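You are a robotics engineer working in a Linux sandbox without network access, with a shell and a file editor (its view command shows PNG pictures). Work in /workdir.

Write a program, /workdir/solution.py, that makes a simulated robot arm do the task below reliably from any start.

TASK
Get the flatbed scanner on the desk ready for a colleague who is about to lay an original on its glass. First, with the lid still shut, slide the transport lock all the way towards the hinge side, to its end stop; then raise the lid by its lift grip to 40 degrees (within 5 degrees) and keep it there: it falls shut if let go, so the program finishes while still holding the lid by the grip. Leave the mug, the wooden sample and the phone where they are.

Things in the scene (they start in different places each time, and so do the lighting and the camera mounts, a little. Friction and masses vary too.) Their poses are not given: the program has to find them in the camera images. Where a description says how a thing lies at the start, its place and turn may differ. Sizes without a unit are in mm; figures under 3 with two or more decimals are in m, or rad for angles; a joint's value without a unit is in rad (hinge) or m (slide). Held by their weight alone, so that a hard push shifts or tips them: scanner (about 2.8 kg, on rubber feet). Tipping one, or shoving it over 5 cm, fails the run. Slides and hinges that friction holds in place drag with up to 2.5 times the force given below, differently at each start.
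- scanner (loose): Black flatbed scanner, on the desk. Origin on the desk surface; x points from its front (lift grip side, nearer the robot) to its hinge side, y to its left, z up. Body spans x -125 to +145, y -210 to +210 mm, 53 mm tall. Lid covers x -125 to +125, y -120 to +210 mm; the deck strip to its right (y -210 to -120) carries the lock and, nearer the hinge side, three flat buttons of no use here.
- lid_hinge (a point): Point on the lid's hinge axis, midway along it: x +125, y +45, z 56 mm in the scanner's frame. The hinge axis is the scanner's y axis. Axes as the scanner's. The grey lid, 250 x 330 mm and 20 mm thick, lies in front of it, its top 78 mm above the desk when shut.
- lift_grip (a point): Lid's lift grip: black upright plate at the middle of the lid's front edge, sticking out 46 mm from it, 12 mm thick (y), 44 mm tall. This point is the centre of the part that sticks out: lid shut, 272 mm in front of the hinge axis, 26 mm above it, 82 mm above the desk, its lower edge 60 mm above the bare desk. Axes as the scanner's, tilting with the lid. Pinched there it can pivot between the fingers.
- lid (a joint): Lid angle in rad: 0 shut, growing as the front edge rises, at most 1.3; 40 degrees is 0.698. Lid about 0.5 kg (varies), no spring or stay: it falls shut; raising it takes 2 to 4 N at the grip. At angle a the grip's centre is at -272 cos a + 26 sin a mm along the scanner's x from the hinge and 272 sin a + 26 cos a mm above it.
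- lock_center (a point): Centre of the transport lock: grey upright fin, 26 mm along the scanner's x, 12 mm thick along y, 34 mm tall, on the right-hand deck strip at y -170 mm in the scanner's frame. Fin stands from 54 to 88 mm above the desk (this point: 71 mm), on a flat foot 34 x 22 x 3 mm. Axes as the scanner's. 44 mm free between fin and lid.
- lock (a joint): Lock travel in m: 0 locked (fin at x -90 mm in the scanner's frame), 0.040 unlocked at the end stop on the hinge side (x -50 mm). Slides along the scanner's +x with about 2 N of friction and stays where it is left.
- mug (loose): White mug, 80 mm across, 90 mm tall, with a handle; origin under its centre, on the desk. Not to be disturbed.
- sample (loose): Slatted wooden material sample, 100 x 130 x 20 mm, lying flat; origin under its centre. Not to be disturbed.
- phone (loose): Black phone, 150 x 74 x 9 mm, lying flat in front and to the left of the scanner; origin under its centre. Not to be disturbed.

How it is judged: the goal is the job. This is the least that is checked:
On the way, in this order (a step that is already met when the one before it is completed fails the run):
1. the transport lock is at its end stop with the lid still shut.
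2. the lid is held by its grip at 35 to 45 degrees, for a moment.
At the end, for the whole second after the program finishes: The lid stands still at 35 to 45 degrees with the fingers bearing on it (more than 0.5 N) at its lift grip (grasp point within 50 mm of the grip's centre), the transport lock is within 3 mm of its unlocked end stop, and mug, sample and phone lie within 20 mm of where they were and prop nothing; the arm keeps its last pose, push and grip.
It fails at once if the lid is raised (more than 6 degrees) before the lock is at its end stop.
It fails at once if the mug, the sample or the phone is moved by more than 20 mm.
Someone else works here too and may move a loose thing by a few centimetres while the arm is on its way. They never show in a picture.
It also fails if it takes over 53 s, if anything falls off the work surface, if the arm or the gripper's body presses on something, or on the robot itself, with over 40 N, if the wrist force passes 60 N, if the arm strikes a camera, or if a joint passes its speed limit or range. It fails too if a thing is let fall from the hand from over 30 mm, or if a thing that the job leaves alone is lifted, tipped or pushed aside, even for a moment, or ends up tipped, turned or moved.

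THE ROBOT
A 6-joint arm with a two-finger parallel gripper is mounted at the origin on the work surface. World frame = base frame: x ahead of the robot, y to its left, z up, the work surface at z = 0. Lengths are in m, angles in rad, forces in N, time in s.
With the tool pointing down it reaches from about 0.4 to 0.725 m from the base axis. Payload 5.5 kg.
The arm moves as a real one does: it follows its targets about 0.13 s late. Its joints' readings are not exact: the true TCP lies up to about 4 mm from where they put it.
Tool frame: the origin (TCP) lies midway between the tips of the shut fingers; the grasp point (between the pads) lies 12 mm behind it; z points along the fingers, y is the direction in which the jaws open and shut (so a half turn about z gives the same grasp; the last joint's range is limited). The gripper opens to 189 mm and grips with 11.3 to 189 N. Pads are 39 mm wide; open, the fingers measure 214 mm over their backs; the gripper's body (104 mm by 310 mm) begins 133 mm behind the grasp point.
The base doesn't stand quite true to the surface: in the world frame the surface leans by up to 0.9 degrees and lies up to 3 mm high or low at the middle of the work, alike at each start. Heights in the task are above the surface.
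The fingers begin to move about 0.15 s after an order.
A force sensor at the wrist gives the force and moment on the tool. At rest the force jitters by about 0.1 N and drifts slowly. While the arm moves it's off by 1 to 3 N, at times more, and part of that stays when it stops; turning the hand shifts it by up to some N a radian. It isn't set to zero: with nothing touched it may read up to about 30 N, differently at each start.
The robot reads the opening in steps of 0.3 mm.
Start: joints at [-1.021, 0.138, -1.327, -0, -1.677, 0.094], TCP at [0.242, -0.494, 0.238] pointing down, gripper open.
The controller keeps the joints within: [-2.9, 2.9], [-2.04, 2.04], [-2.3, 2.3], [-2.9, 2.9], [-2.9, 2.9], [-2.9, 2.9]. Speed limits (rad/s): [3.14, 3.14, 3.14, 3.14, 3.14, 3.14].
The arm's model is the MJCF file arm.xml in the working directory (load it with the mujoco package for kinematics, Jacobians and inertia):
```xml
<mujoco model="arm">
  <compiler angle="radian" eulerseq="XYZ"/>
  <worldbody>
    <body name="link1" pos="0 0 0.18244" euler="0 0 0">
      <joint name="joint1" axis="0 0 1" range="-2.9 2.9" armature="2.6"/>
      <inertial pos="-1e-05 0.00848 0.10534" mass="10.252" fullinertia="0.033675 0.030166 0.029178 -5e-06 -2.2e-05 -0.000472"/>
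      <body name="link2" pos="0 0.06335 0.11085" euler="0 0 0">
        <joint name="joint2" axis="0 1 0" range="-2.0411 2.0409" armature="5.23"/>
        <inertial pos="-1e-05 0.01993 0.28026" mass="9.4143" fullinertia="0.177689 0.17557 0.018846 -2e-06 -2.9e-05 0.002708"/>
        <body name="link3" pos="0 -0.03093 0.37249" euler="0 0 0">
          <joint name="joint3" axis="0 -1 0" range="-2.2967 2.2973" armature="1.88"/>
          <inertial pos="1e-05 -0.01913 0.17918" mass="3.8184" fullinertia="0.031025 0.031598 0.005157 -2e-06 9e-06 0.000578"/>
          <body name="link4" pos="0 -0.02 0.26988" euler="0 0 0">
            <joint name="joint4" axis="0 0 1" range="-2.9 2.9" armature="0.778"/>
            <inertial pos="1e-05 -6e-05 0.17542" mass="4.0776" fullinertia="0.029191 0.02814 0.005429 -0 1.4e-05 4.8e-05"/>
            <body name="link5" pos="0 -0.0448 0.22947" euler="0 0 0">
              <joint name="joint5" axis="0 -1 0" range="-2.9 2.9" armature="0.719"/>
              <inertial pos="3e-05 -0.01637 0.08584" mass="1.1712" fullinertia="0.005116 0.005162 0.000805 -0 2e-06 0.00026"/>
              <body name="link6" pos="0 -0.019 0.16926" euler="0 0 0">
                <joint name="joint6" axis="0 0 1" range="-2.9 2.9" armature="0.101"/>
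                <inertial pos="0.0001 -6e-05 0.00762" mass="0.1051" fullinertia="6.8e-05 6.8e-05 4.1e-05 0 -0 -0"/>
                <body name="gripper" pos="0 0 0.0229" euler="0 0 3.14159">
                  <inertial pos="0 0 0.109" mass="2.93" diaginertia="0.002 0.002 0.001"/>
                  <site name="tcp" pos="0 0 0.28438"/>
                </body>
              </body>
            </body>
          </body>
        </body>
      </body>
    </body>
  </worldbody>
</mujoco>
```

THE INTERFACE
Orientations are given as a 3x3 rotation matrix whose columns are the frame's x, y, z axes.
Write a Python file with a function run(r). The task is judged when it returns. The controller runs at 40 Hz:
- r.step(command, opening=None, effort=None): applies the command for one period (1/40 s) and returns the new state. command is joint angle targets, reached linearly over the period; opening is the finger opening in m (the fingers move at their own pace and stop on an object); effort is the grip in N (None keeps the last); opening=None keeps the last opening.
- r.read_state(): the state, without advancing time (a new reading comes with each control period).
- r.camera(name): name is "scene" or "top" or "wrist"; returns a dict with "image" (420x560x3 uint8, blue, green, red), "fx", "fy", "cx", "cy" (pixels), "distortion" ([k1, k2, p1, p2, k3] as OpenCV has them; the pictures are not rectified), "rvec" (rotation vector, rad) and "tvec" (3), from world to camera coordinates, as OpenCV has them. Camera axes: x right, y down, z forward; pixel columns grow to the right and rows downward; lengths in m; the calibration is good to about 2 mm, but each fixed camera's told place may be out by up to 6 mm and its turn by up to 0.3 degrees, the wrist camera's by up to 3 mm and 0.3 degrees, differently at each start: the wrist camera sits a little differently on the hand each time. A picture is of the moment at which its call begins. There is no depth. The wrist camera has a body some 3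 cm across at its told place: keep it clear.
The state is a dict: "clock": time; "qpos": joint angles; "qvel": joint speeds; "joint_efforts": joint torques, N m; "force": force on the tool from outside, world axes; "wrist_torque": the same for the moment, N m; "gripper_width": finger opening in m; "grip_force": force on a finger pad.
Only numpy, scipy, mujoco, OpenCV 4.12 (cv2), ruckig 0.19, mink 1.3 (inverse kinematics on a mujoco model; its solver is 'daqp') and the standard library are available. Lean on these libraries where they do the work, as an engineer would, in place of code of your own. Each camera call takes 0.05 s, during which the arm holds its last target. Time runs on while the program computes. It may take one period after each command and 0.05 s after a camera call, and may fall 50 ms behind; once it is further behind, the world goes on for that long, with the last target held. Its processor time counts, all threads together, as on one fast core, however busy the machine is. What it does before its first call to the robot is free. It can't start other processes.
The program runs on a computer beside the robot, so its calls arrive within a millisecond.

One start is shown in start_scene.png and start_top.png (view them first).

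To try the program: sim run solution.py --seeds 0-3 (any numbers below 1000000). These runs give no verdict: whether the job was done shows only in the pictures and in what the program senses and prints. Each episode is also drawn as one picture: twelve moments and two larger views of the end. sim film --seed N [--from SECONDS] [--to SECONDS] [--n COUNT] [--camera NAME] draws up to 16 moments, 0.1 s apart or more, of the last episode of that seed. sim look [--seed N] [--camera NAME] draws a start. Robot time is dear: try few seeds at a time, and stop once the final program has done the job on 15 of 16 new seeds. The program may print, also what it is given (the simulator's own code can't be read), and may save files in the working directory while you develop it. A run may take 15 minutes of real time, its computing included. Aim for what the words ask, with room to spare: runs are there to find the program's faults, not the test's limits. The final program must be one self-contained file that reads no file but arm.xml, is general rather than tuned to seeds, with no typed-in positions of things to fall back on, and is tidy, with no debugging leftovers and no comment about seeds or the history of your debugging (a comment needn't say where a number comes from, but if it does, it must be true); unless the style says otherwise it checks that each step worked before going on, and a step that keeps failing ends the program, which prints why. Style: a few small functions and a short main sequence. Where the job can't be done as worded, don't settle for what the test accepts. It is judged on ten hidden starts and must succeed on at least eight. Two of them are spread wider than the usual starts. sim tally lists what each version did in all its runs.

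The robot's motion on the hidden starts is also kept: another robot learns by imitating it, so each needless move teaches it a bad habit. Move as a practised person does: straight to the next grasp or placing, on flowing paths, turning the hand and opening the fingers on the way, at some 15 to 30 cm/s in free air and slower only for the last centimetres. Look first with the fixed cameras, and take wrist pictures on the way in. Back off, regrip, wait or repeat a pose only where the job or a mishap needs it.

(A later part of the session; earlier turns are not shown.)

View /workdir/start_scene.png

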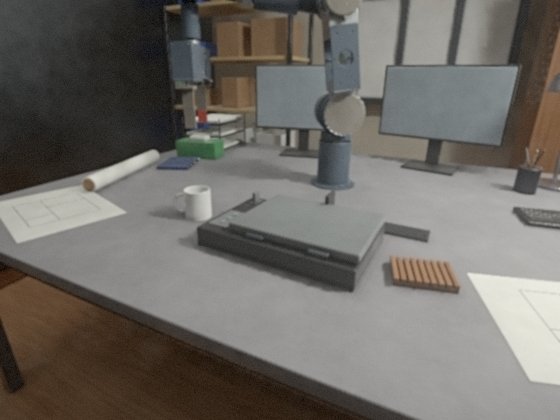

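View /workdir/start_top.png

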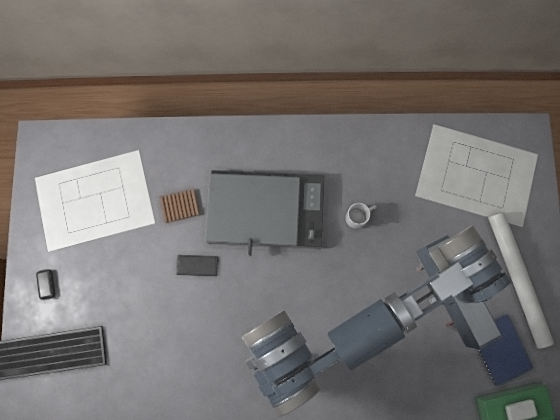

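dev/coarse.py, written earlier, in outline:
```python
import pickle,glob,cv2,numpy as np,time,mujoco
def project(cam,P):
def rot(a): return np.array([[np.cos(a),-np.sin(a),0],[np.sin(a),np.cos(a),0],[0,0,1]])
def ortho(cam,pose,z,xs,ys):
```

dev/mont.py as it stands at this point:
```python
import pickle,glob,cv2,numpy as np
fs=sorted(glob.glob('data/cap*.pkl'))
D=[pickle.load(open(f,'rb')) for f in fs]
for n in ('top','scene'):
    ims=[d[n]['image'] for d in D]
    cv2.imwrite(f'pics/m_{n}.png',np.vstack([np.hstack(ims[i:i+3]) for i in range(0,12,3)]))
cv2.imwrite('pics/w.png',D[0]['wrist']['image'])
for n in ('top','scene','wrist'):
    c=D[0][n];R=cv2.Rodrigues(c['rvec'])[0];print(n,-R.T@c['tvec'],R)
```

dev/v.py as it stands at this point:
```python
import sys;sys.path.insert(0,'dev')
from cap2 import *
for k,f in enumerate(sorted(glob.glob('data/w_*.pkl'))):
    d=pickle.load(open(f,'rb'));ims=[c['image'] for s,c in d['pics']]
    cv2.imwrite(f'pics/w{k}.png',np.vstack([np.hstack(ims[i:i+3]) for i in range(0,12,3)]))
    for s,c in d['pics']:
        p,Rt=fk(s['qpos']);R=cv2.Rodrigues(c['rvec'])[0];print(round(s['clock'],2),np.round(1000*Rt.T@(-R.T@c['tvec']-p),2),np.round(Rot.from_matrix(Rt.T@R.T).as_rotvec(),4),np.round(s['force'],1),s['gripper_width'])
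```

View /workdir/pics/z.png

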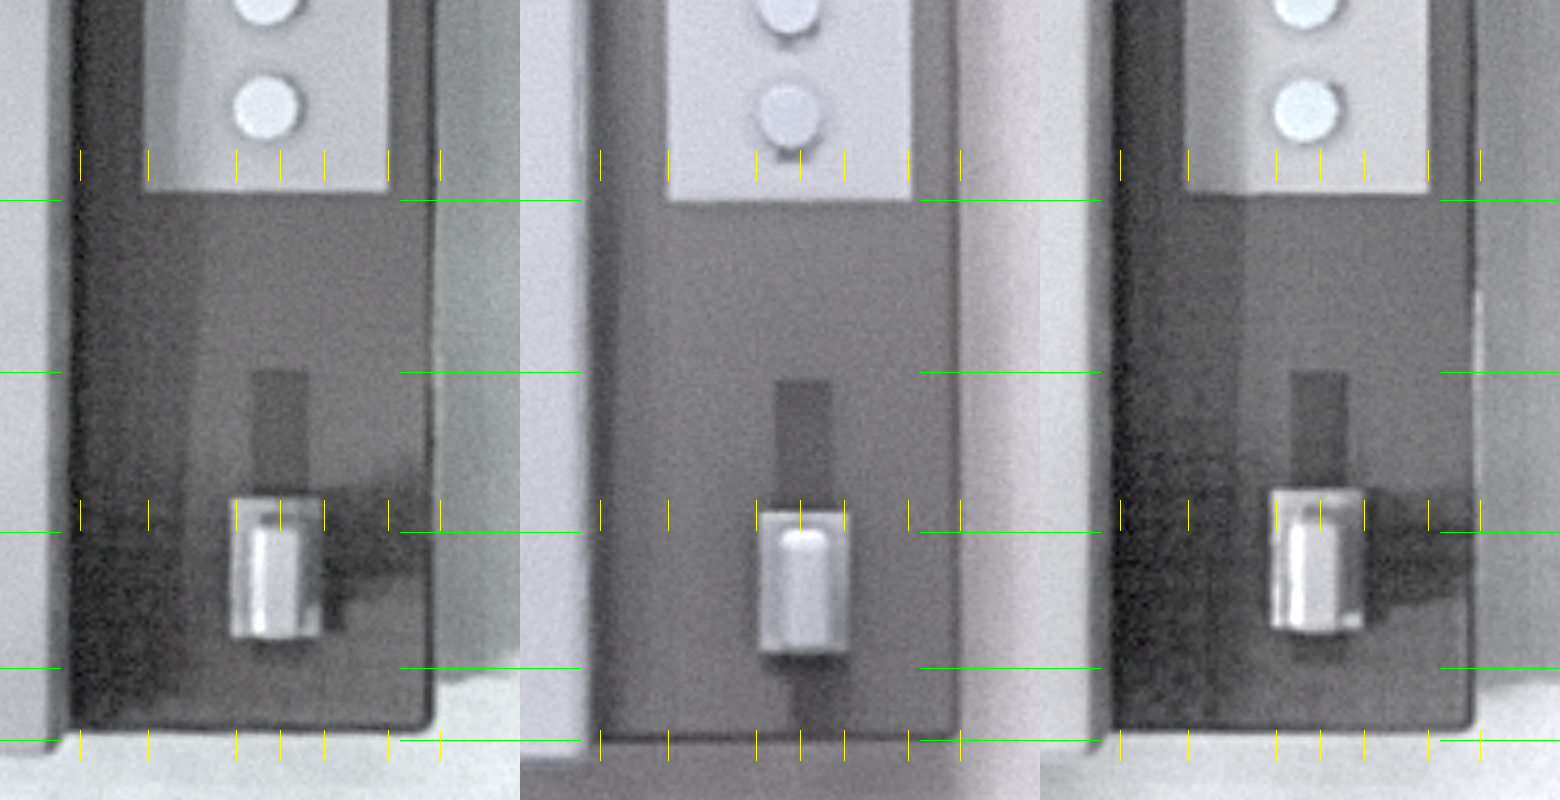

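```bash
cd /workdir; cat > solution.py <<'E'
"""Slide a flatbed scanner's transport lock open, then raise its lid to 40 degrees and hold it.

The top camera finds the scanner; wrist pictures taken on the way in keep its pose up to date.
The shut fingers push the lock until its end stop is felt. The lift grip is then pinched from
above and carried round the hinge, pivoting between the pads.

A pose is (x, y, z, yaw). Paths are laid out in the scanner's frame, with the tool pointing down.
"""
import cv2
import mink
import mujoco
import numpy as np
from numpy.lib.stride_tricks import sliding_window_view
from ruckig import InputParameter, OutputParameter, Ruckig
from scipy.optimize import least_squares

PERIOD = 1 / 40
TRIES = 3

# The scanner's parts as boxes in its frame: low corner, high corner (short of the rounded top
# edge), and whether the part looks lighter (1) or darker (-1) than its surroundings, or either (0).
BODY = ((-0.125, -0.210, 0.006), (0.145, 0.210, 0.051), -1)
LID = ((-0.125, -0.120, 0.060), (0.125, 0.210, 0.075), 0)
GRIP = ((-0.170, 0.039, 0.062), (-0.116, 0.051, 0.101), -1)
PANEL = ((0.010, -0.197, 0.053), (0.110, -0.137, 0.054), 1)
PARTS = (BODY, LID, GRIP, PANEL)
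HINGE = np.array([0.125, 0.045, 0.056])
LID_GOAL = np.radians(40)
LOCK_Y = -0.170
LOCK_TRAVEL = 0.040
LOCK_FOOT_END = -0.073                          # hinge-side edge of the lock's foot when locked

# Places of the TCP in the scanner's frame.
LOCK_ENTRY = np.array([-0.137, LOCK_Y, 0.068])  # in front of the fin
LOCK_STOP_X = -0.0825                           # against the fin at its end stop
PINCH = np.array([-0.155, 0.045, 0.074])        # on the grip, the pads clear of the lid's edge
PIVOT_HEIGHT = 0.015                            # middle of the pinched patch, above the TCP
CLEAR_Z = 0.115                                 # above every part of the shut scanner

OPENING = 0.050
GRIP_FORCE = 22.0
BUMP_FORCE = 12.0
STOP_FORCE = 9.0


class Mishap(Exception):
    """A step did not work."""


# ---------------------------------------------------------------- geometry

def rot_z(angle):
    c, s = np.cos(angle), np.sin(angle)
    return np.array([[c, -s, 0], [s, c, 0], [0, 0, 1]])


def to_world(pose, points):
    return np.asarray(points) @ rot_z(pose[3]).T + pose[:3]


def to_local(pose, points):
    return (np.asarray(points) - pose[:3]) @ rot_z(pose[3])


def with_lid(points, angle):
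    """Where points on the shut lid lie once it is raised by the angle."""
    c, s = np.cos(angle), np.sin(angle)
    return (points - HINGE) @ np.array([[c, 0, -s], [0, 1, 0], [s, 0, c]]) + HINGE


# ---------------------------------------------------------------- vision

class View:
    """A picture with its camera. Shade is log brightness, so edges hardly depend on the light."""

    def __init__(self, shot, shift=0.0, past_hand=False):
        self.shot = shot
        self.turn = cv2.Rodrigues(shot["rvec"])[0]
        self.offset = shot["tvec"] + shift
        self.eye = -self.turn.T @ self.offset
        grey = cv2.cvtColor(shot["image"], cv2.COLOR_BGR2GRAY).astype(np.float32)
        self.shade = cv2.GaussianBlur(np.log(grey + 10), (0, 0), 0.8)
        self.clear = np.zeros_like(grey)
        self.clear[4:-4, 4:-4] = 1
        if past_hand:                           # the gripper's body and the fingers hide these pixels
            self.clear[295:] = 0
            self.clear[212:, 160:390] = 0

    def project(self, points):
        s = self.shot
        c = points @ self.turn.T + self.offset
        xy = c[..., :2] / c[..., 2:]
        k1, k2, _, _, k3 = s["distortion"]
        r2 = np.minimum(xy[..., :1] ** 2 + xy[..., 1:] ** 2, 1.5)
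        return xy * (1 + r2 * (k1 + r2 * (k2 + r2 * k3))) * [s["fx"], s["fy"]] + [s["cx"], s["cy"]]

    def drop(self, pixels, across):
        """How much darker the picture gets over each pixel, going in the direction across."""
        return sample(self.shade, pixels - 0.7 * across) - sample(self.shade, pixels + 0.7 * across)


def sample(image, pixels):
    pixels = np.atleast_2d(pixels).astype(np.float32)
    values = cv2.remap(image, pixels[..., 0], pixels[..., 1], cv2.INTER_LINEAR, borderMode=cv2.BORDER_REPLICATE)
    return values.reshape(pixels.shape[:-1])


def plane(xs, ys, z):
    return np.stack(np.meshgrid(xs, ys, [z], indexing="ij"), -1)[:, :, 0]


def outline(view, pose, spacing):
    """Visible points on the outlines of the scanner's parts, their outward normals and their tones."""
    eye = to_local(pose, view.eye)
    rows = []
    for part in PARTS:
        low, high, tone = part
        for axis, side in ((0, -1), (0, 1), (1, -1), (1, 1)):
            at = (high if side > 0 else low)[axis]
            along = np.arange(low[1 - axis] + 0.005, high[1 - axis] - 0.004, spacing)
            row = np.zeros((len(along), 7))
            row[:, axis], row[:, 1 - axis], row[:, 3 + axis] = at, along, side
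            row[:, 2] = low[2] if side * (eye[axis] - at) > 0 else high[2]
            borders_deck = part is LID and (axis, side) in ((0, 1), (1, -1))
            row[:, 6] = 1 if borders_deck else tone
            rows.append(row)
    rows = np.vstack(rows)
    points = rows[:, :3]
    seen = sample(view.clear, view.project(to_world(pose, points))) > 0.99
    for low, high, _ in PARTS:
        t = (np.array([low, high])[:, None] - points) / (eye - points)
        seen &= np.maximum(t.min(0).max(1), 1e-3) >= t.max(0).min(1)
    return points[seen], rows[seen, 3:6], rows[seen, 6]


def search(view, pose, span, turn, cell):
    """The pose within span and turn of the given one whose outline best matches the picture's edges."""
    height, radius = 0.06, 0.33
    points, normals, tones = outline(view, pose, 0.012)
    eye = to_local(pose, view.eye)
    points = points + (eye - points) * ((height - points[:, 2:]) / (eye[2] - points[:, 2:]))
    n, margin = int(span / cell), int(radius / cell)
    ticks = np.arange(-n - margin, n + margin + 1) * cell
    pixels = view.project(to_world(pose, plane(ticks, ticks, height)))
    plan = sample(cv2.GaussianBlur(view.shade, (0, 0), 0.4 * cell * view.shot["fx"] / eye[2]), pixels)
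    seen = sample(view.clear, pixels)
    slopes = [sliding_window_view(np.tanh(slope / 0.06) * seen, (2 * n + 1, 2 * n + 1)) for slope in np.gradient(plan)]
    found = []
    for yaw in np.arange(-turn, turn, cell / 0.12):
        i, j, _ = np.rint(points @ rot_z(yaw).T / cell).astype(int).T + margin
        nx, ny, _ = (normals @ rot_z(yaw).T).T[:, :, None, None].astype(np.float32)
        rise = nx * slopes[0][i, j] + ny * slopes[1][i, j]
        score = rise[tones < 0].sum(0) - rise[tones > 0].sum(0) + 0.5 * abs(rise[tones == 0]).sum(0)
        a, b = np.unravel_index(score.argmax(), score.shape)
        found.append((score[a, b], (a - n) * cell, (b - n) * cell, yaw))
    _, x, y, yaw = max(found)
    return np.append(to_world(pose, [x, y, 0]), pose[3] + yaw)


def refine(view, pose):
    """Fit the outline to nearby edges. Returns the pose, and the share of the outline that lies on
    an edge, for the worse of its two directions."""
    points, normals, tones = outline(view, pose, 0.006)
    for reach in (4, 2.5, 2):
        pixels = view.project(to_world(pose, points))
        along = view.project(to_world(pose, points + 1e-3 * np.cross([0, 0, 1], normals))) - pixels
        along /= np.linalg.norm(along, axis=1, keepdims=True)
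        across = along[:, ::-1] * [1, -1]
        outward = view.project(to_world(pose, points + 1e-3 * normals)) - pixels
        across *= np.sign((outward * across).sum(1, keepdims=True))
        steps = np.arange(-reach, reach + 0.1, 0.25)
        probes = pixels[:, None] + steps[:, None] * across[:, None]
        drop = np.mean([view.drop(probes + k * along[:, None], across[:, None]) for k in (-1.5, 0, 1.5)], 0)
        drop = np.where(tones[:, None] == 0, abs(drop), tones[:, None] * drop)
        offset = steps[drop.argmax(1)]
        edges = pixels + offset[:, None] * across
        weight = np.clip(drop.max(1) / 0.1, 0, 1) * (abs(offset) < reach)

        def misses(p):
            miss = ((view.project(to_world(p, points)) - edges) * across).sum(1)
            return np.append(weight * np.arcsinh(2 * miss) / np.sqrt(1 + abs(miss)), p[2] / 0.001)

        fit = least_squares(misses, pose, method="lm", x_scale=[1, 1, 1, 5], max_nfev=25)
        pose = fit.x
    on_edge = (weight > 0.3) & (abs(fit.fun[:-1]) < weight)
    return pose, min(on_edge[normals[:, axis] != 0].sum() / max((normals[:, axis] != 0).sum(), 15) for axis in (0, 1))


def lock_travel(view, pose):
    """The lock's travel, from where its light foot ends on the dark deck."""
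    travel = np.arange(-0.004, LOCK_TRAVEL + 0.006, 0.0005)
    foot = plane(LOCK_FOOT_END + travel, LOCK_Y + np.linspace(-0.010, 0.010, 21), 0.056)
    pixels = view.project(to_world(pose, foot))
    across = pixels[-1] - pixels[0]
    drop = view.drop(pixels, across / np.linalg.norm(across, axis=1, keepdims=True))
    return travel[np.sqrt(np.maximum(drop, 0)).mean(1).argmax()]


def lid_angle(view, pose):
    """The lid's angle, from the front and side edges of its top face."""
    (x0, y0, _), (x1, y1, z), _ = LID
    corners = np.array([[x1, y0, z], [x0, y0, z], [x0, y1, z], [x1, y1, z]])
    rim = np.linspace(corners[:-1], corners[1:], 40)
    angles = np.radians(np.arange(0, 60, 0.25))
    scores = []
    for angle in angles:
        pixels = view.project(to_world(pose, with_lid(rim, angle)))
        across = np.gradient(pixels, axis=0)[..., ::-1] * [1, -1]
        drop = view.drop(pixels, across / np.linalg.norm(across, axis=2, keepdims=True))
        scores.append((np.tanh(abs(drop) / 0.15) * sample(view.clear, pixels)).sum())
    return angles[np.argmax(scores)]


def wrist_camera_shift(shot, tcp, width):
    """How far the wrist camera's told place is out, from where it sees the open red pads."""
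    pads = to_world(tcp, [[0, side * (width / 2 + 0.0012), 0.029] for side in (-1, 1)])
    view = View(shot)
    _, green, red = cv2.split(cv2.GaussianBlur(shot["image"].astype(np.float32), (0, 0), 1))
    redness = (red - green) / (red + green + 8)
    centres = []
    for u, v in view.project(pads).astype(int):
        patch = redness[v - 45:v + 45, u - 25:u + 25]
        mask = (patch > 0.5 * np.percentile(patch, 85)).astype(np.uint8)
        _, _, stats, middles = cv2.connectedComponentsWithStats(mask)
        centres.append(middles[1 + stats[1:, cv2.CC_STAT_AREA].argmax()] + [u - 25, v - 45])
    shift = least_squares(lambda d: (view.project(pads + d @ view.turn) - centres).ravel(), np.zeros(3)).x
    return shift if np.linalg.norm(shift) < 0.007 else np.zeros(3)


# ---------------------------------------------------------------- arm and scanner

class Arm:
    """The arm, commanded by the pose of its downward-pointing tool."""

    def __init__(self, r):
        model = mujoco.MjModel.from_xml_path("arm.xml")
        self.measured, self.commanded = mink.Configuration(model), mink.Configuration(model)
        self.task = mink.FrameTask("tcp", "site", position_cost=1.0, orientation_cost=1.0)
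        self.r = r
        self.state = r.read_state()
        self.commanded.update(self.state["qpos"])
        self.target = self.tcp()
        self.tare()

    def tcp(self):
        self.measured.update(self.state["qpos"])
        tool = self.measured.get_transform_frame_to_world("tcp", "site").as_matrix()
        return np.append(tool[:3, 3], np.arctan2(tool[1, 0], tool[0, 0]))

    def tare(self):
        self.zero = self.state["force"]

    def force(self):
        return self.state["force"] - self.zero

    def step(self, target, opening=None):
        down = mink.SO3.from_matrix(rot_z(target[3]) @ np.diag([1.0, -1.0, -1.0]))
        self.task.set_target(mink.SE3.from_rotation_and_translation(down, target[:3]))
        for _ in range(2):
            velocity = mink.solve_ik(self.commanded, [self.task], PERIOD, "daqp", damping=1e-5)
            self.commanded.integrate_inplace(velocity, PERIOD)
        self.target = target
        self.state = self.r.step(self.commanded.q, opening, GRIP_FORCE)


class Scanner:
    """What is known of the scanner: its pose as last seen, and a frame that eases after that pose."""

    def __init__(self, arm):
        self.r = arm.r
        self.shift = wrist_camera_shift(self.r.camera("wrist"), arm.tcp(), arm.state["gripper_width"])
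        view = View(self.r.camera("top"))
        middle_of_reach = np.array([0.6, 0.0, 0.0, 0.0])
        self.pose, match = refine(view, search(view, middle_of_reach, 0.36, 1.0, 0.007))
        if match < 0.3:
            raise Mishap("the top camera does not show the scanner")
        self.frame = self.pose
        self.easing, self.now, self.next = Ruckig(4, PERIOD), InputParameter(4), OutputParameter(4)
        self.now.current_position = self.pose
        self.now.max_velocity = [0.15, 0.15, 0.15, 0.6]
        self.now.max_acceleration = [0.8, 0.8, 0.8, 3.0]
        self.now.max_jerk = [8.0, 8.0, 8.0, 30.0]

    def view(self):
        return View(self.r.camera("wrist"), self.shift, past_hand=True)

    def look(self):
        """Update the pose and the lock's travel from a wrist picture."""
        view = self.view()
        pose, match = refine(view, search(view, self.pose, 0.072, 0.23, 0.004))
        if match < 0.3:
            raise Mishap("the wrist camera does not show the scanner")
        self.pose, self.travel = pose, lock_travel(view, pose)

    def ease(self):
        self.now.target_position = self.pose
        self.easing.update(self.now, self.next)
        self.next.pass_to_input(self.now)
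        self.frame = np.array(self.next.new_position)


# ---------------------------------------------------------------- motion

def plan(start, legs):
    """One pose per period along legs of (end point, speed), with rounded corners and speed changes.
    The hand turns square to the scanner on the first leg. Also returns the period each leg ends in."""
    poses = np.array([start] + [np.append(point, 0) for point, _ in legs])
    lengths = np.linalg.norm(np.diff(poses, axis=0) * [1, 1, 1, 0.15], axis=1)
    ends = np.cumsum(np.maximum(lengths / [speed for _, speed in legs], 1e-3)) / PERIOD
    half = 9
    window = np.hanning(2 * half + 1) / half
    ticks = np.arange(-2 * half, ends[-1] + 2 * half)
    path = [np.convolve(np.interp(ticks, np.append(0, ends), column), window, "valid") for column in poses.T]
    return np.transpose(path)[2:], ends + half - 2


def glide(arm, scanner, legs, looks=(), opening=None):
    """Follow legs in the scanner's frame, yielding the TCP's place in it after each period.
    Takes a wrist picture at the end of the legs numbered in looks, and holds off going lower while
    the hand has still to catch up with a scanner that has been moved."""
    start = np.append(to_local(scanner.frame, arm.target[:3]), arm.target[3] - scanner.frame[3])
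    path, ends = plan(start, legs)
    due = [ends[leg] for leg in looks]
    tick, pace, looked = 0.0, 1.0, False
    while tick < len(path) - 1:
        # The target is held for two periods during a picture: one is made up before it, one after.
        look = bool(due) and tick + 2 >= due[0]
        tick += pace * (1 + look + looked)
        pose = np.array([np.interp(tick, np.arange(len(path)), column) for column in path.T])
        scanner.ease()
        arm.step(np.append(to_world(scanner.frame, pose[:3]), scanner.frame[3] + pose[3]), opening)
        behind = np.linalg.norm(to_world(scanner.pose, pose[:3])[:2] - arm.target[:2])
        pace += 0.3 * ((behind < 0.008 + max(pose[2] - CLEAR_Z, 0)) - pace)
        looked = look
        if look:
            due.pop(0)
            arm.tare()
            scanner.look()
        yield to_local(scanner.frame, arm.tcp()[:3])


def hold(arm, seconds, opening=None):
    for _ in range(round(seconds / PERIOD)):
        arm.step(arm.target, opening)


def way_in(start, goal):
    """Legs that sweep from start to just above the goal, staying over everything on the desk."""
    back = np.append((start - goal)[:2], 0)
    back *= min(0.09 / np.linalg.norm(back), 0.45)
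    above = np.append(goal[:2], CLEAR_Z + 0.012)
    return [(above + back + [0, 0, 0.3 * (start[2] - CLEAR_Z) * (start[2] > CLEAR_Z) + 0.015], 0.28), (above, 0.2)]


def check_free(arm, place):
    if place[2] < CLEAR_Z and np.linalg.norm(arm.force()) > BUMP_FORCE:
        raise Mishap("the fingers bumped into something")


# ---------------------------------------------------------------- the job

def push_lock(arm, scanner):
    """Come down in front of the fin with the fingers shut and push until the end stop is felt."""
    def at(x):
        return np.array([x, *LOCK_ENTRY[1:]])

    legs = way_in(to_local(scanner.frame, arm.target[:3]), LOCK_ENTRY)
    legs += [(LOCK_ENTRY, 0.12), (at(LOCK_STOP_X - 0.004), 0.05), (at(LOCK_STOP_X + 0.010), 0.008)]
    for place in glide(arm, scanner, legs, looks=(0, 1), opening=0.0):
        if place[0] < LOCK_STOP_X - 0.008 or place[2] > LOCK_ENTRY[2] + 0.005:
            check_free(arm, place)
        elif -(arm.force() @ rot_z(scanner.frame[3]))[0] > STOP_FORCE:
            return
    raise Mishap("the lock's end stop was not felt")


def pinch_grip(arm, scanner):
    """Swing over to the lift grip, seeing on the way that the lock is open, and pinch it."""
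    start = to_local(scanner.frame, arm.target[:3])
    risen = np.array([start[0] - 0.015, start[1], max(start[2], CLEAR_Z)])
    legs = [(risen, 0.18)] + way_in(risen, PINCH) + [(PINCH, 0.12)]
    for place in glide(arm, scanner, legs, looks=(1, 2), opening=OPENING):
        if place[1] > 0:
            check_free(arm, place)
    if scanner.travel < LOCK_TRAVEL - 0.003:
        raise Mishap("the lock is short of its end stop")
    for _ in range(round(1.5 / PERIOD)):
        arm.step(arm.target, 0.0)
        if arm.state["grip_force"] > 0.8 * GRIP_FORCE:
            break
    if not holding(arm):
        raise Mishap("the fingers did not close on the grip")


def holding(arm):
    return abs(arm.state["gripper_width"] - 0.012) < 0.004 and arm.state["grip_force"] > 0.3 * GRIP_FORCE


def swing_lid(arm, scanner, start, end):
    """Carry the pinched grip round the hinge from one lid angle to another."""
    pivot = np.array([0, 0, PIVOT_HEIGHT])
    legs = [(with_lid(PINCH + pivot, angle) - pivot, 0.15) for angle in np.linspace(start, end, 17)[1:]]
    for _ in glide(arm, scanner, legs):
        if not holding(arm):
            raise Mishap("the grip slipped from the fingers")
    hold(arm, 0.25)


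def raise_lid(arm, scanner):
    swing_lid(arm, scanner, 0.0, LID_GOAL)
    return lid_angle(scanner.view(), scanner.pose)


def run(r):
    arm = Arm(r)
    scanner = Scanner(arm)
    push_lock(arm, scanner)
    pinch_grip(arm, scanner)
    print(np.degrees(raise_lid(arm, scanner)), scanner.travel)
E
cat > dev/t3.py <<'E'
import sys;sys.path.insert(0,'.');sys.path.insert(0,'dev')
import pickle,glob,time
from solution import *
import coarse,cap2
cv2.setNumThreads(1)
np.set_printoptions(precision=1,suppress=True,linewidth=150)
def tcp(s):
    p,R=cap2.fk(s['qpos']);return np.r_[p,np.arctan2(R[1,0],R[0,0])]
S=[]
for f in sorted(glob.glob('data/cap*.pkl')):
    d=pickle.load(open(f,'rb'));t=time.process_time();v=View(d['top']);p,m=refine(v,search(v,np.array([.6,0,0,0]),.36,1.,.007));t=time.process_time()-t
    sh=wrist_camera_shift(d['wrist'],tcp(d['state']),d['state']['gripper_width']);S.append(sh)
    print(p*1000,round(m,2),round(t,2),np.array(coarse.coarse(d['top'])[1:])*1000,sh*1000)
print(np.mean(S,0)*1000,np.std(S,0)*1000)
for f in sorted(glob.glob('data/w_*.pkl')):
    d=pickle.load(open(f,'rb'));v=View(d['top']);p0,m=refine(v,search(v,np.array([.6,0,0,0]),.36,1.,.007));print('top',p0*1000)
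    sh=wrist_camera_shift(d['wrist'],tcp(d['state']),d['state']['gripper_width'])
    for s,c in d['pics']:
        t=time.process_time();v=View(c,sh,True);p,m=refine(v,search(v,p0,.072,.23,.004));tr=lock_travel(v,p);t=time.process_time()-t
        print(p*1000,to_world(p,[-.09,-.17,.07])*1000,to_world(p,[-.147,.045,.08])*1000,round(m,2),round(tr*1000,1),round(t,3))
E
python3 dev/t3.py
```

```text
[572.7 157.    0.2 158.8] 0.64 0.65 [570.  155.  157.1] [-1.4  0.7 -0.4]
[ 589.3   32.8    0.5 -269.8] 0.7 0.3 [ 590.    30.  -261.8] [-1.3  0.5  1.5]
[ 576.9  -25.5   -0.2 -314.5] 0.71 0.31 [ 575.   -25.  -314.2] [2.1 1.3 1.4]
[ 550.3   13.5   -0.1 -228.6] 0.73 0.3 [ 550.    15.  -261.8] [ 1.3  1.2 -0.8]
[581.9 182.1   0.4 316.5] 0.7 0.32 [580.  180.  314.2] [ 1.3 -3.2  0.5]
[ 561.1   11.    -0.8 -299.5] 0.71 0.3 [ 560.    10.  -314.2] [ 0.7 -1.5  2. ]
[ 579.    -4.2   -0.3 -191.4] 0.74 0.29 [ 575.    -5.  -209.4] [ 0.6 -0.6 -1.5]
[ 589.1  -29.5   -0.1 -205.9] 0.83 0.33 [ 585.   -30.  -209.4] [1.3 1.2 0.9]
[ 562.9   13.7    0.3 -230.1] 0.73 0.28 [ 560.    15.  -261.8] [ 0.2  0.1 -0.7]
[621.3  39.4  -0.9  55.9] 0.86 0.29 [620.   40.   52.4] [ 1.8 -0.  -3.1]
[ 548.2  -30.6    0.1 -264.5] 0.76 0.32 [ 545.   -30.  -261.8] [ 0.1  0.1 -0.9]
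[592.4  16.3   0.2  29.9] 0.73 0.34 [595.  20.   0.] [ 2.1 -0.7 -0.9]
[ 0.7 -0.1 -0.2] [1.1 1.2 1.4]
top [ 550.3   13.5   -0.1 -228.6]
[ 543.9   12.4    1.5 -213.2] [ 420.  -134.7   71.5] [409.8  87.5  81.5] 0.61 7.5 0.07
[ 545.6   12.4    0.9 -217.5] [ 421.  -134.2   70.9] [411.8  88.   80.9] 0.52 8.0 0.058
[ 546.1   12.3   -0.  -216.1] [ 421.8 -134.5   70. ] [412.2  87.8  80. ] 0.73 7.5 0.041
[ 546.    12.2   -1.7 -212.8] [ 422.2 -134.9   68.3] [411.9  87.3  78.3] 0.76 7.5 0.05
[ 545.9   12.3   -1.7 -211.9] [ 422.1 -134.9   68.3] [411.6  87.2  78.3] 0.8 7.5 0.047
[ 545.8   12.6   -1.5 -211. ] [ 422.2 -134.8   68.5] [411.5  87.4  78.5] 0.86 7.5 0.041
[ 546.3   11.7   -1.5 -210.6] [ 422.8 -135.7   68.5] [412.   86.5  78.5] 0.61 7.0 0.043
[ 546.9   11.3   -2.2 -211. ] [ 423.3 -136.1   67.8] [412.6  86.1  77.8] 0.69 7.0 0.053
[ 548.5   13.5    0.1 -213.4] [ 424.6 -133.6   70.1] [414.4  88.6  80.1] 0.51 7.5 0.038
[ 548.9   13.    -1.7 -212.2] [ 425.1 -134.2   68.3] [414.7  88.   78.3] 0.56 7.5 0.038
[ 548.9   13.1   -1.6 -211.9] [ 425.2 -134.1   68.4] [414.7  88.   78.4] 0.54 7.5 0.038
[ 549.2   12.1    1.3 -211.8] [ 425.5 -135.2   71.3] [414.9  87.   81.3] 0.65 7.0 0.039
top [572.7 157.    0.2 158.8]
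[579.9 145.3   0.9 158.6] [517.9 -36.8  70.9] [427.6 166.5  80.9] 0.56 4.0 0.039
[578.  146.6  -0.5 161.9] [516.6 -35.6  69.5] [425.7 167.4  79.5] 0.41 6.0 0.037
[579.1 143.2   0.1 161.8] [517.7 -39.1  70.1] [426.8 163.9  80.1] 0.6 6.0 0.035
[579.5 143.5  -0.1 161.8] [518.1 -38.8  69.9] [427.2 164.2  79.9] 0.59 6.0 0.036
[579.6 143.5   0.1 161.7] [518.2 -38.7  70.1] [427.3 164.3  80.1] 0.59 6.0 0.038
[566.4 223.    0.  162.6] [505.1  40.7  70. ] [414.  243.6  80. ] 0.1 6.0 0.042
[580.3 143.5  -0.  162.1] [518.9 -38.8  70. ] [428.  164.2  80. ] 0.87 5.5 0.045
[580.8 143.7  -0.8 163.6] [519.7 -38.7  69.2] [428.4 164.2  79.2] 0.86 5.5 0.056
[581.6 143.4  -0.5 163.2] [520.5 -39.   69.5] [429.3 163.9  79.5] 0.47 5.5 0.05
[582.5 143.9  -1.9 164.3] [521.5 -38.5  68.1] [430.1 164.2  78.1] 0.39 5.0 0.037
[582.2 144.1  -1.4 165. ] [521.4 -38.3  68.6] [429.8 164.4  78.6] 0.42 5.0 0.05
[582.6 142.3  -1.5 165.3] [521.8 -40.2  68.5] [430.2 162.5  78.5] 0.4 5.0 0.054
top [ 589.1  -29.5   -0.1 -205.9]
[ 579.3  -30.2    0.5 -204.6] [ 456.7 -178.4   70.5] [444.5  43.7  80.5] 0.59 10.0 0.055
[ 520.1  -19.7    0.1 -203.3] [ 397.7 -168.    70.1] [385.3  54.1  80.1] 0.02 10.0 0.055
[ 579.6  -31.3   -0.5 -198.8] [ 457.8 -180.2   69.5] [444.4  41.9  79.5] 0.85 10.0 0.047
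[ 579.6  -31.8   -0.4 -197.8] [ 458.  -180.8   69.6] [444.3  41.2  79.6] 0.8 9.5 0.036
[ 503.7  -16.4   -1.  -199.3] [ 381.8 -165.2   69. ] [368.5  56.8  79. ] 0.16 27.0 0.044
[ 579.7  -31.4   -0.1 -198. ] [ 458.  -180.4   69.9] [444.4  41.6  79.9] 0.81 9.5 0.04
[ 579.9  -31.4    1.  -197.3] [ 458.4 -180.5   71. ] [444.6  41.5  81. ] 0.57 9.5 0.038
[ 461.7   -8.2   -0.9 -210.4] [ 338.2 -155.6   69.1] [327.3  66.5  79.1] 0.22 6.5 0.047
[ 581.1  -31.4   -0.1 -196.6] [ 459.6 -180.5   69.9] [445.7  41.5  79.9] 0.64 9.5 0.057
[ 581.2  -32.7   -0.6 -196.9] [ 459.7 -181.8   69.4] [445.8  40.2  79.4] 0.62 10.0 0.054
[ 581.3  -32.8   -0.7 -196.5] [ 459.8 -181.9   69.3] [445.9  40.1  79.3] 0.58 9.5 0.042
[ 581.3  -31.7   -0.8 -195.6] [ 460.  -181.    69.2] [445.8  41.   79.2] 0.48 9.5 0.036
```

```bash
cd /workdir; python3 - <<'E'
s=open('solution.py').read()
s=s.replace("return np.append(weight * np.arcsinh(2 * miss) / np.sqrt(1 + abs(miss)), p[2] / 0.001)","return np.append(weight * np.sign(miss) * np.sqrt(np.log1p((miss / 0.7) ** 2)), p[2] / 0.001)")
s=s.replace("(abs(fit.fun[:-1]) < weight)","(abs(fit.fun[:-1]) < 1.1 * weight)")
open('solution.py','w').write(s)
E
cat > dev/t4.py <<'E'
import sys;sys.path.insert(0,'.');sys.path.insert(0,'dev')
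import pickle,glob,time
from solution import *
cv2.setNumThreads(1)
np.set_printoptions(precision=1,suppress=True,linewidth=150)
rng=np.random.default_rng(0)
for f in sorted(glob.glob('data/w_*.pkl')):
    d=pickle.load(open(f,'rb'));v=View(d['top']);p0,m=refine(v,search(v,np.array([.6,0,0,0]),.36,1.,.007));print('top',p0*1000)
    for s,c in d['pics']:
        v=View(c,0,True);O=[];M=[];t=time.process_time()
        for k in range(20):
            p,m=refine(v,search(v,p0+rng.uniform(-1,1,4)*[.05,.05,0,.17],.072,.23,.004));O.append(np.r_[to_world(p,[-.09,-.17,.07]),to_world(p,[-.147,.045,.08])]*1000);M.append(m)
        print(np.median(O,0),np.abs(O-np.median(O,0)).max(0),round(min(M),2),round((time.process_time()-t)/20,3))
E
python3 dev/t4.py
```

```text
top [ 550.2   13.4   -0.4 -227.2]
[ 418.8 -133.8   72.3  410.7   88.5   82.3] [0.3 1.1 0.4 1.9 1.1 0.4] 0.58 0.061
[ 420.  -135.1   70.5  410.2   87.1   80.5] [0.8 3.7 1.3 0.9 3.7 1.3] 0.4 0.044
[ 420.5 -135.4   70.2  410.9   86.8   80.2] [0.1 0.3 0.8 0.6 0.3 0.8] 0.72 0.042
[ 420.8 -135.8   68.8  410.4   86.3   78.8] [0.  0.1 0.1 0.2 0.1 0.1] 0.76 0.038
[ 420.8 -135.9   69.2  410.3   86.3   79.2] [0.  0.1 0.1 0.2 0.1 0.1] 0.8 0.035
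[ 420.9 -135.8   69.6  410.3   86.4   79.6] [69.8 15.8  0.7 68.5 15.8  0.7] 0.1 0.03
[ 421.4 -136.5   69.1  410.7   85.7   79.1] [0.1 0.3 0.9 1.6 0.4 0.9] 0.59 0.037
[ 421.9 -136.9   68.1  411.3   85.3   78.1] [0.1 0.  0.1 0.  0.  0.1] 0.84 0.036
[ 423.3 -134.8   71.4  413.1   87.4   81.4] [0.1 0.7 1.  0.  0.7 1. ] 0.53 0.047
[ 423.6 -136.1   70.7  413.5   86.1   80.7] [0.1 0.3 0.7 0.1 0.3 0.7] 0.62 0.045
[ 423.8 -136.2   71.2  413.5   86.    81.2] [6.6 1.8 1.8 5.3 1.8 1.8] 0.0 0.044
[ 424.  -136.2   71.9  413.5   86.    81.9] [0.1 1.4 2.1 0.1 1.4 2.1] 0.45 0.038
top [572.9 157.1  -0.4 155. ]
[517.2 -35.8  70.  426.4 167.5  80. ] [ 9.5 92.2  1.6 12.9 92.7  1.6] 0.28 0.041
[515.7 -33.8  71.2 425.1 169.3  81.2] [0.1 0.2 0.6 0.1 0.2 0.6] 0.63 0.052
[516.9 -37.7  70.6 426.2 165.3  80.6] [13.4  3.7  1.8 14.   3.6  1.8] 0.07 0.033
[517.3 -37.3  70.6 426.5 165.8  80.6] [63.7 10.3  3.6 64.3 10.5  3.6] 0.18 0.04
[517.4 -37.3  70.7 426.6 165.7  80.7] [63.3  9.1  3.2 62.6  8.8  3.2] 0.2 0.037
[517.4 -37.3  71.2 426.6 165.7  81.2] [0.4 2.3 1.7 2.8 2.1 1.7] 0.39 0.038
[518.3 -37.6  70.2 427.2 165.3  80.2] [59.3 10.2  1.6 59.7 10.4  1.6] 0.06 0.034
[519.  -37.5  69.6 427.7 165.3  79.6] [0.  0.  0.1 0.  0.  0.1] 0.89 0.035
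[519.8 -37.7  69.2 428.5 165.1  79.2] [0.1 0.1 0.2 0.  0.1 0.2] 0.63 0.045
[520.6 -37.8  69.6 429.5 165.2  79.6] [0.  0.1 0.2 0.  0.1 0.2] 0.53 0.042
[520.5 -37.8  70.  429.3 165.1  80. ] [0.1 0.3 0.5 0.  0.4 0.5] 0.43 0.043
[520.7 -38.3  70.  429.4 164.6  80. ] [0.1 0.2 0.3 0.  0.2 0.3] 0.44 0.038
top [ 589.4  -29.7   -0.6 -205.9]
[ 454.4 -180.    70.9  441.3   42.    80.9] [0.5 0.9 0.9 1.4 0.9 0.9] 0.61 0.047
[ 455.5 -181.9   71.2  442.8   40.2   81.2] [1.  4.  3.1 0.3 3.9 3.1] 0.41 0.04
[ 456.2 -181.2   68.9  442.8   40.8   78.9] [0.  0.  0.5 0.1 0.  0.5] 0.88 0.037
[ 456.3 -181.9   69.1  442.7   40.2   79.1] [0.  0.  0.1 0.  0.  0.1] 0.89 0.03
[ 456.5 -181.8   69.1  442.9   40.2   79.1] [41.   8.5  0.3 40.5  8.5  0.3] 0.07 0.028
[ 456.4 -181.4   69.6  442.9   40.7   79.6] [47.5  9.3  1.4 48.7  9.2  1.4] 0.11 0.031
[ 456.8 -181.3   69.8  442.9   40.7   79.8] [0.  0.  0.2 0.  0.  0.2] 0.71 0.039
[ 457.1 -182.5   68.2  443.2   39.4   78.2] [0.  0.  0.2 0.1 0.  0.2] 0.8 0.037
[ 458.1 -180.4   71.2  444.9   41.6   81.2] [0.4 1.1 1.9 0.7 1.  1.9] 0.58 0.046
[ 458.  -182.8   68.7  444.2   39.2   78.7] [0.5 1.5 2.7 0.7 1.5 2.7] 0.68 0.039
[ 458.3 -182.8   68.4  444.3   39.2   78.4] [0.3 1.5 3.  0.8 1.5 3. ] 0.67 0.044
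[ 458.2 -182.6   69.8  444.4   39.4   79.8] [0.6 2.4 1.  0.6 2.4 1. ] 0.58 0.036
```

```bash
cd /workdir; python3 - <<'E'
s=open('solution.py').read()
s=s.replace("def outline(view, pose, spacing):","def outline(view, pose, per_edge):")
s=s.replace('''Visible points on the outlines of the scanner's parts, their outward normals and their tones.''','''Points on the parts' outlines that no other part hides, their outward normals and their tones.''')
s=s.replace("""            along = np.arange(low[1 - axis] + 0.005, high[1 - axis] - 0.004, spacing)
            row = np.zeros((len(along), 7))
""","""            along = np.linspace(low[1 - axis], high[1 - axis], per_edge + 4)[2:-2]
            row = np.zeros((per_edge, 7))
""")
s=s.replace("""            row[:, 6] = 1 if borders_deck else tone
            rows.append(row)
""","""            row[:, 6] = 1 if borders_deck else tone
            if high[1 - axis] - low[1 - axis] > 0.02:
                rows.append(row)
""")
s=s.replace("    seen = sample(view.clear, view.project(to_world(pose, points))) > 0.99\n","    seen = np.ones(len(points), bool)\n")
s=s.replace("outline(view, pose, 0.012)","outline(view, pose, 16)")
s=s.replace("    points, normals, tones = outline(view, pose, 0.006)\n","""    points, normals, tones = outline(view, pose, 32)
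    seen = sample(view.clear, view.project(to_world(pose, points))) > 0.99
    points, normals, tones = points[seen], normals[seen], tones[seen]
""")
open('solution.py','w').write(s)
E
python3 dev/t4.py; python3 dev/t3.py | head -13
```

```text
top [ 550.6   13.3   -0.4 -227.1]
[ 418.1 -134.1   74.3  410.5   88.2   84.3] [0.2 0.3 0.4 0.5 0.3 0.4] 0.79 0.059
[ 420.1 -136.    68.9  408.9   86.1   78.9] [0.5 2.1 4.7 4.6 2.3 4.7] 0.56 0.047
[ 420.6 -136.    68.6  409.7   86.2   78.6] [0.5 1.1 5.2 2.7 1.3 5.2] 0.79 0.044
[ 421.1 -136.1   68.5  410.7   86.1   78.5] [0.4 1.5 4.7 2.7 1.6 4.7] 0.8 0.061
[ 421.2 -135.9   68.7  411.    86.3   78.7] [0.5 1.3 4.7 2.3 1.4 4.7] 0.74 0.06
[ 421.1 -136.1   69.7  410.5   86.1   79.7] [0.5 1.7 4.2 4.2 1.9 4.2] 0.67 0.047
[ 421.7 -136.3   69.5  412.8   85.9   79.5] [0.4 1.8 3.6 2.  1.8 3.6] 0.68 0.044
[ 422.2 -137.2   68.6  411.4   85.    78.6] [0.2 2.2 3.6 2.7 2.4 3.6] 0.76 0.045
[ 422.7 -135.3   72.6  413.2   87.    82.6] [0.  0.2 0.2 0.5 0.2 0.2] 0.72 0.045
[ 423.3 -135.5   71.6  413.8   86.8   81.6] [0.1 3.8 4.8 1.6 3.8 4.8] 0.46 0.043
[ 423.3 -135.7   71.6  413.7   86.6   81.6] [0.  0.  0.1 0.  0.  0.1] 0.74 0.044
[ 423.2 -135.9   71.8  413.5   86.3   81.8] [0.  1.5 1.9 1.2 1.5 1.9] 0.42 0.048
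top [573.5 157.   -0.4 158.2]
[516.3 -33.1  68.6 427.3 170.8  78.6] [ 0.   7.5  2.9  8.3 11.3  2.9] 0.51 0.042
[516.1 -37.2  70.1 425.7 166.1  80.1] [0.1 2.7 2.6 1.2 2.1 2.6] 0.39 0.046
[516.8 -37.7  70.7 426.1 165.4  80.7] [0.1 3.9 4.1 1.4 3.3 4.1] 0.45 0.04
[517.2 -37.4  70.5 426.5 165.7  80.5] [0.  0.  0.  0.1 0.  0. ] 0.64 0.041
[517.3 -37.4  70.7 426.7 165.7  80.7] [0.4 0.7 1.5 0.8 1.3 1.5] 0.6 0.044
[517.2 -37.3  71.3 426.7 165.9  81.3] [0.  2.4 2.2 1.1 1.9 2.2] 0.46 0.042
[518.2 -37.5  70.7 427.3 165.5  80.7] [0.  0.  0.1 0.1 0.1 0.1] 0.75 0.043
[518.8 -37.5  70.3 427.8 165.5  80.3] [0.  0.  0.1 0.  0.  0.1] 0.78 0.042
[519.6 -37.6  70.2 428.6 165.4  80.2] [1.5 4.3 3.  4.5 6.9 3. ] 0.48 0.044
[520.3 -37.6  70.1 429.5 165.5  80.1] [0.  0.1 0.1 0.  0.1 0.1] 0.62 0.041
[520.2 -37.5  70.7 429.3 165.5  80.7] [16.2  2.8  1.3 14.8  2.1  1.3] 0.0 0.042
[520.3 -37.8  70.6 429.3 165.1  80.6] [ 1.7  6.3  1.4  8.8 11.4  1.4] 0.3 0.039
top [ 589.5  -29.8   -0.5 -204.8]
[ 453.9 -180.1   71.7  441.    42.    81.7] [0.  0.1 0.1 0.1 0.1 0.1] 0.87 0.042
[ 455.2 -181.7   71.8  443.1   40.4   81.8] [0.5 0.5 3.9 1.7 0.7 3.9] 0.56 0.046
[ 456.2 -181.3   68.4  442.7   40.7   78.4] [0.3 0.6 3.1 1.4 0.7 3.1] 0.73 0.041
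[ 456.3 -182.    69.4  442.8   40.    79.4] [0.2 0.6 2.8 1.1 0.7 2.8] 0.74 0.04
[ 456.4 -181.9   69.4  442.9   40.1   79.4] [0. 0. 0. 0. 0. 0.] 0.71 0.041
[ 456.2 -181.4   70.   443.1   40.7   80. ] [0.  0.  0.  0.1 0.  0. ] 0.73 0.04
[ 456.7 -181.4   70.4  443.1   40.6   80.4] [0.2 1.6 2.6 2.7 1.7 2.6] 0.53 0.043
[ 457.3 -182.8   68.2  443.2   39.2   78.2] [0.1 1.8 2.3 2.8 2.  2.3] 0.61 0.049
[ 457.7 -179.9   73.1  444.9   42.2   83.1] [0.2 1.4 2.9 1.5 1.5 2.9] 0.55 0.051
[ 458.1 -181.4   71.   445.    40.7   81. ] [0.2 1.5 1.9 1.6 1.6 1.9] 0.53 0.05
[ 458.2 -182.1   69.9  444.9   39.9   79.9] [0.3 0.9 1.7 1.6 0.9 1.7] 0.5 0.054
[ 458.1 -181.9   70.3  445.1   40.2   80.3] [0.3 1.1 2.3 1.5 1.  2.3] 0.55 0.047
[573.5 157.   -0.4 158.2] 0.7 0.78 [570.  155.  157.1] [-1.4  0.7 -0.4]
[ 589.6   32.5    0.1 -268.6] 0.85 0.31 [ 590.    30.  -261.8] [-1.3  0.5  1.5]
[ 577.   -25.7   -0.3 -310. ] 0.82 0.29 [ 575.   -25.  -314.2] [2.1 1.3 1.4]
[ 550.6   13.3   -0.4 -227.1] 0.85 0.3 [ 550.    15.  -261.8] [ 1.3  1.2 -0.8]
[583.2 182.5  -0.1 319.8] 0.73 0.3 [580.  180.  314.2] [ 1.3 -3.2  0.5]
[ 560.9   11.    -0.7 -296.4] 0.82 0.29 [ 560.    10.  -314.2] [ 0.7 -1.5  2. ]
[ 579.    -4.4   -0.4 -189.5] 0.81 0.3 [ 575.    -5.  -209.4] [ 0.6 -0.6 -1.5]
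[ 589.5  -29.8   -0.5 -204.8] 0.89 0.29 [ 585.   -30.  -209.4] [1.3 1.2 0.9]
[ 563.1   13.6   -0.1 -227.7] 0.85 0.27 [ 560.    15.  -261.8] [ 0.2  0.1 -0.7]
[621.5  39.1  -0.9  56.5] 0.93 0.27 [620.   40.   52.4] [ 1.8 -0.  -3.1]
[ 548.4  -30.7   -0.2 -264.4] 0.92 0.27 [ 545.   -30.  -261.8] [ 0.1  0.1 -0.9]
[593.5  16.1  -0.4  31.7] 0.71 0.27 [595.  20.   0.] [ 2.1 -0.7 -0.9]
[ 0.7 -0.1 -0.2] [1.1 1.2 1.4]
```

```bash
cd /workdir; python3 - <<'E'
s=open('solution.py').read()
s=s.replace("for reach in (4, 2.5, 2):","for reach in (8, 5, 3, 2):")
s=s.replace("steps = np.arange(-reach, reach + 0.1, 0.25)","steps = np.linspace(-reach, reach, 21)")
s=s.replace("return np.append(weight * np.sign(miss) * np.sqrt(np.log1p((miss / 0.7) ** 2)), p[2] / 0.001)","return np.append(weight * np.sign(miss) * np.sqrt(np.log1p((3 * miss / reach) ** 2)), p[2] / 0.001)")
s=s.replace("max_nfev=25","xtol=1e-4")
s=s.replace("np.arange(-turn, turn, cell / 0.12)","np.arange(-turn, turn, cell / 0.15)")
open('solution.py','w').write(s)
E
python3 dev/t4.py
```

```text
top [ 550.6   13.4   -0.4 -226.5]
[ 418.2 -133.9   74.   410.9   88.4   84. ] [0.2 0.3 0.3 0.4 0.3 0.3] 0.81 0.045
[ 420.1 -136.    68.8  408.9   86.1   78.8] [0.  0.1 0.1 0.1 0.1 0.1] 0.55 0.047
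[ 420.6 -135.9   68.6  409.8   86.2   78.6] [0.  0.  0.1 0.  0.  0.1] 0.75 0.041
[ 421.1 -136.    68.4  410.8   86.1   78.4] [0.1 0.1 0.3 0.3 0.1 0.3] 0.76 0.042
[ 421.2 -135.9   68.6  411.1   86.3   78.6] [0.1 0.1 0.3 0.4 0.2 0.3] 0.69 0.042
[ 421.1 -136.1   69.6  410.5   86.1   79.6] [0.6 1.2 4.3 2.7 1.4 4.3] 0.64 0.04
[ 422.  -136.3   68.3  412.7   85.9   78.3] [0.  0.  0.1 0.1 0.  0.1] 0.76 0.043
[ 422.2 -137.2   68.5  411.4   85.    78.5] [0.  0.  0.1 0.  0.  0.1] 0.73 0.041
[ 422.7 -135.3   72.6  413.2   87.    82.6] [0.  0.  0.1 0.  0.  0.1] 0.72 0.043
[ 423.3 -135.5   71.6  413.8   86.8   81.6] [0.  0.1 0.1 0.1 0.1 0.1] 0.75 0.045
[ 423.3 -135.7   71.5  413.7   86.5   81.5] [0.  0.1 0.1 0.1 0.1 0.1] 0.73 0.043
[ 423.2 -135.9   71.8  413.5   86.3   81.8] [0.  0.1 0.2 0.  0.1 0.2] 0.62 0.04
top [573.6 157.   -0.4 158.6]
[516.3 -33.1  68.5 427.3 170.7  78.5] [ 0.2  7.6  2.5  8.6 11.7  2.5] 0.41 0.042
[516.1 -37.2  70.  425.7 166.1  80. ] [0.  0.1 0.1 0.1 0.1 0.1] 0.51 0.045
[516.7 -37.7  70.7 426.1 165.4  80.7] [0. 0. 0. 0. 0. 0.] 0.64 0.04
[517.2 -37.4  70.5 426.5 165.7  80.5] [0.  0.  0.1 0.  0.1 0.1] 0.63 0.041
[517.3 -37.3  70.7 426.7 165.8  80.7] [0.  0.  0.1 0.1 0.1 0.1] 0.61 0.04
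[517.2 -37.3  71.3 426.8 166.   81.3] [0.  0.1 0.1 0.2 0.2 0.1] 0.59 0.042
[518.2 -37.5  70.7 427.4 165.5  80.7] [0.  0.  0.1 0.  0.  0.1] 0.75 0.038
[518.8 -37.5  70.3 427.8 165.5  80.3] [0.  0.  0.1 0.  0.  0.1] 0.79 0.038
[519.6 -37.6  70.2 428.6 165.4  80.2] [0.  0.  0.2 0.  0.  0.2] 0.59 0.038
[520.3 -37.6  70.2 429.5 165.5  80.2] [0.  0.1 0.1 0.  0.1 0.1] 0.59 0.038
[520.2 -37.5  70.8 429.3 165.6  80.8] [0.  0.1 0.1 0.1 0.1 0.1] 0.63 0.038
[520.3 -37.8  70.6 429.4 165.2  80.6] [0.  0.1 0.1 0.  0.1 0.1] 0.49 0.037
top [ 589.4  -29.7   -0.4 -204.7]
[ 453.9 -180.    71.6  441.1   42.    81.6] [0.1 0.1 0.2 0.1 0.1 0.2] 0.82 0.043
[ 455.2 -181.7   71.8  443.1   40.4   81.8] [0.  0.  0.1 0.  0.1 0.1] 0.62 0.045
[ 456.2 -181.3   68.3  442.7   40.8   78.3] [0.  0.1 0.1 0.1 0.1 0.1] 0.71 0.041
[ 456.3 -182.    69.4  442.8   40.    79.4] [0. 0. 0. 0. 0. 0.] 0.73 0.039
[ 456.5 -181.9   69.3  443.    40.1   79.3] [0.  0.  0.  0.1 0.  0. ] 0.7 0.038
[ 456.2 -181.3   70.1  443.2   40.7   80.1] [0.  0.  0.1 0.  0.  0.1] 0.72 0.039
[ 456.7 -181.4   70.4  443.1   40.6   80.4] [0.  0.  0.1 0.1 0.  0.1] 0.59 0.039
[ 457.3 -182.8   68.3  443.3   39.2   78.3] [0.1 0.5 1.6 0.4 0.6 1.6] 0.55 0.042
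[ 457.7 -179.9   73.1  444.9   42.2   83.1] [0.  0.  0.1 0.  0.  0.1] 0.68 0.043
[ 458.1 -181.2   71.8  445.    40.9   81.8] [0.  0.  0.1 0.  0.  0.1] 0.79 0.043
[ 458.2 -181.3   71.4  445.    40.8   81.4] [0.  0.1 0.1 0.  0.1 0.1] 0.68 0.045
[ 458.  -180.9   72.5  445.1   41.2   82.5] [0.  0.1 0.1 0.  0.1 0.1] 0.68 0.046
```

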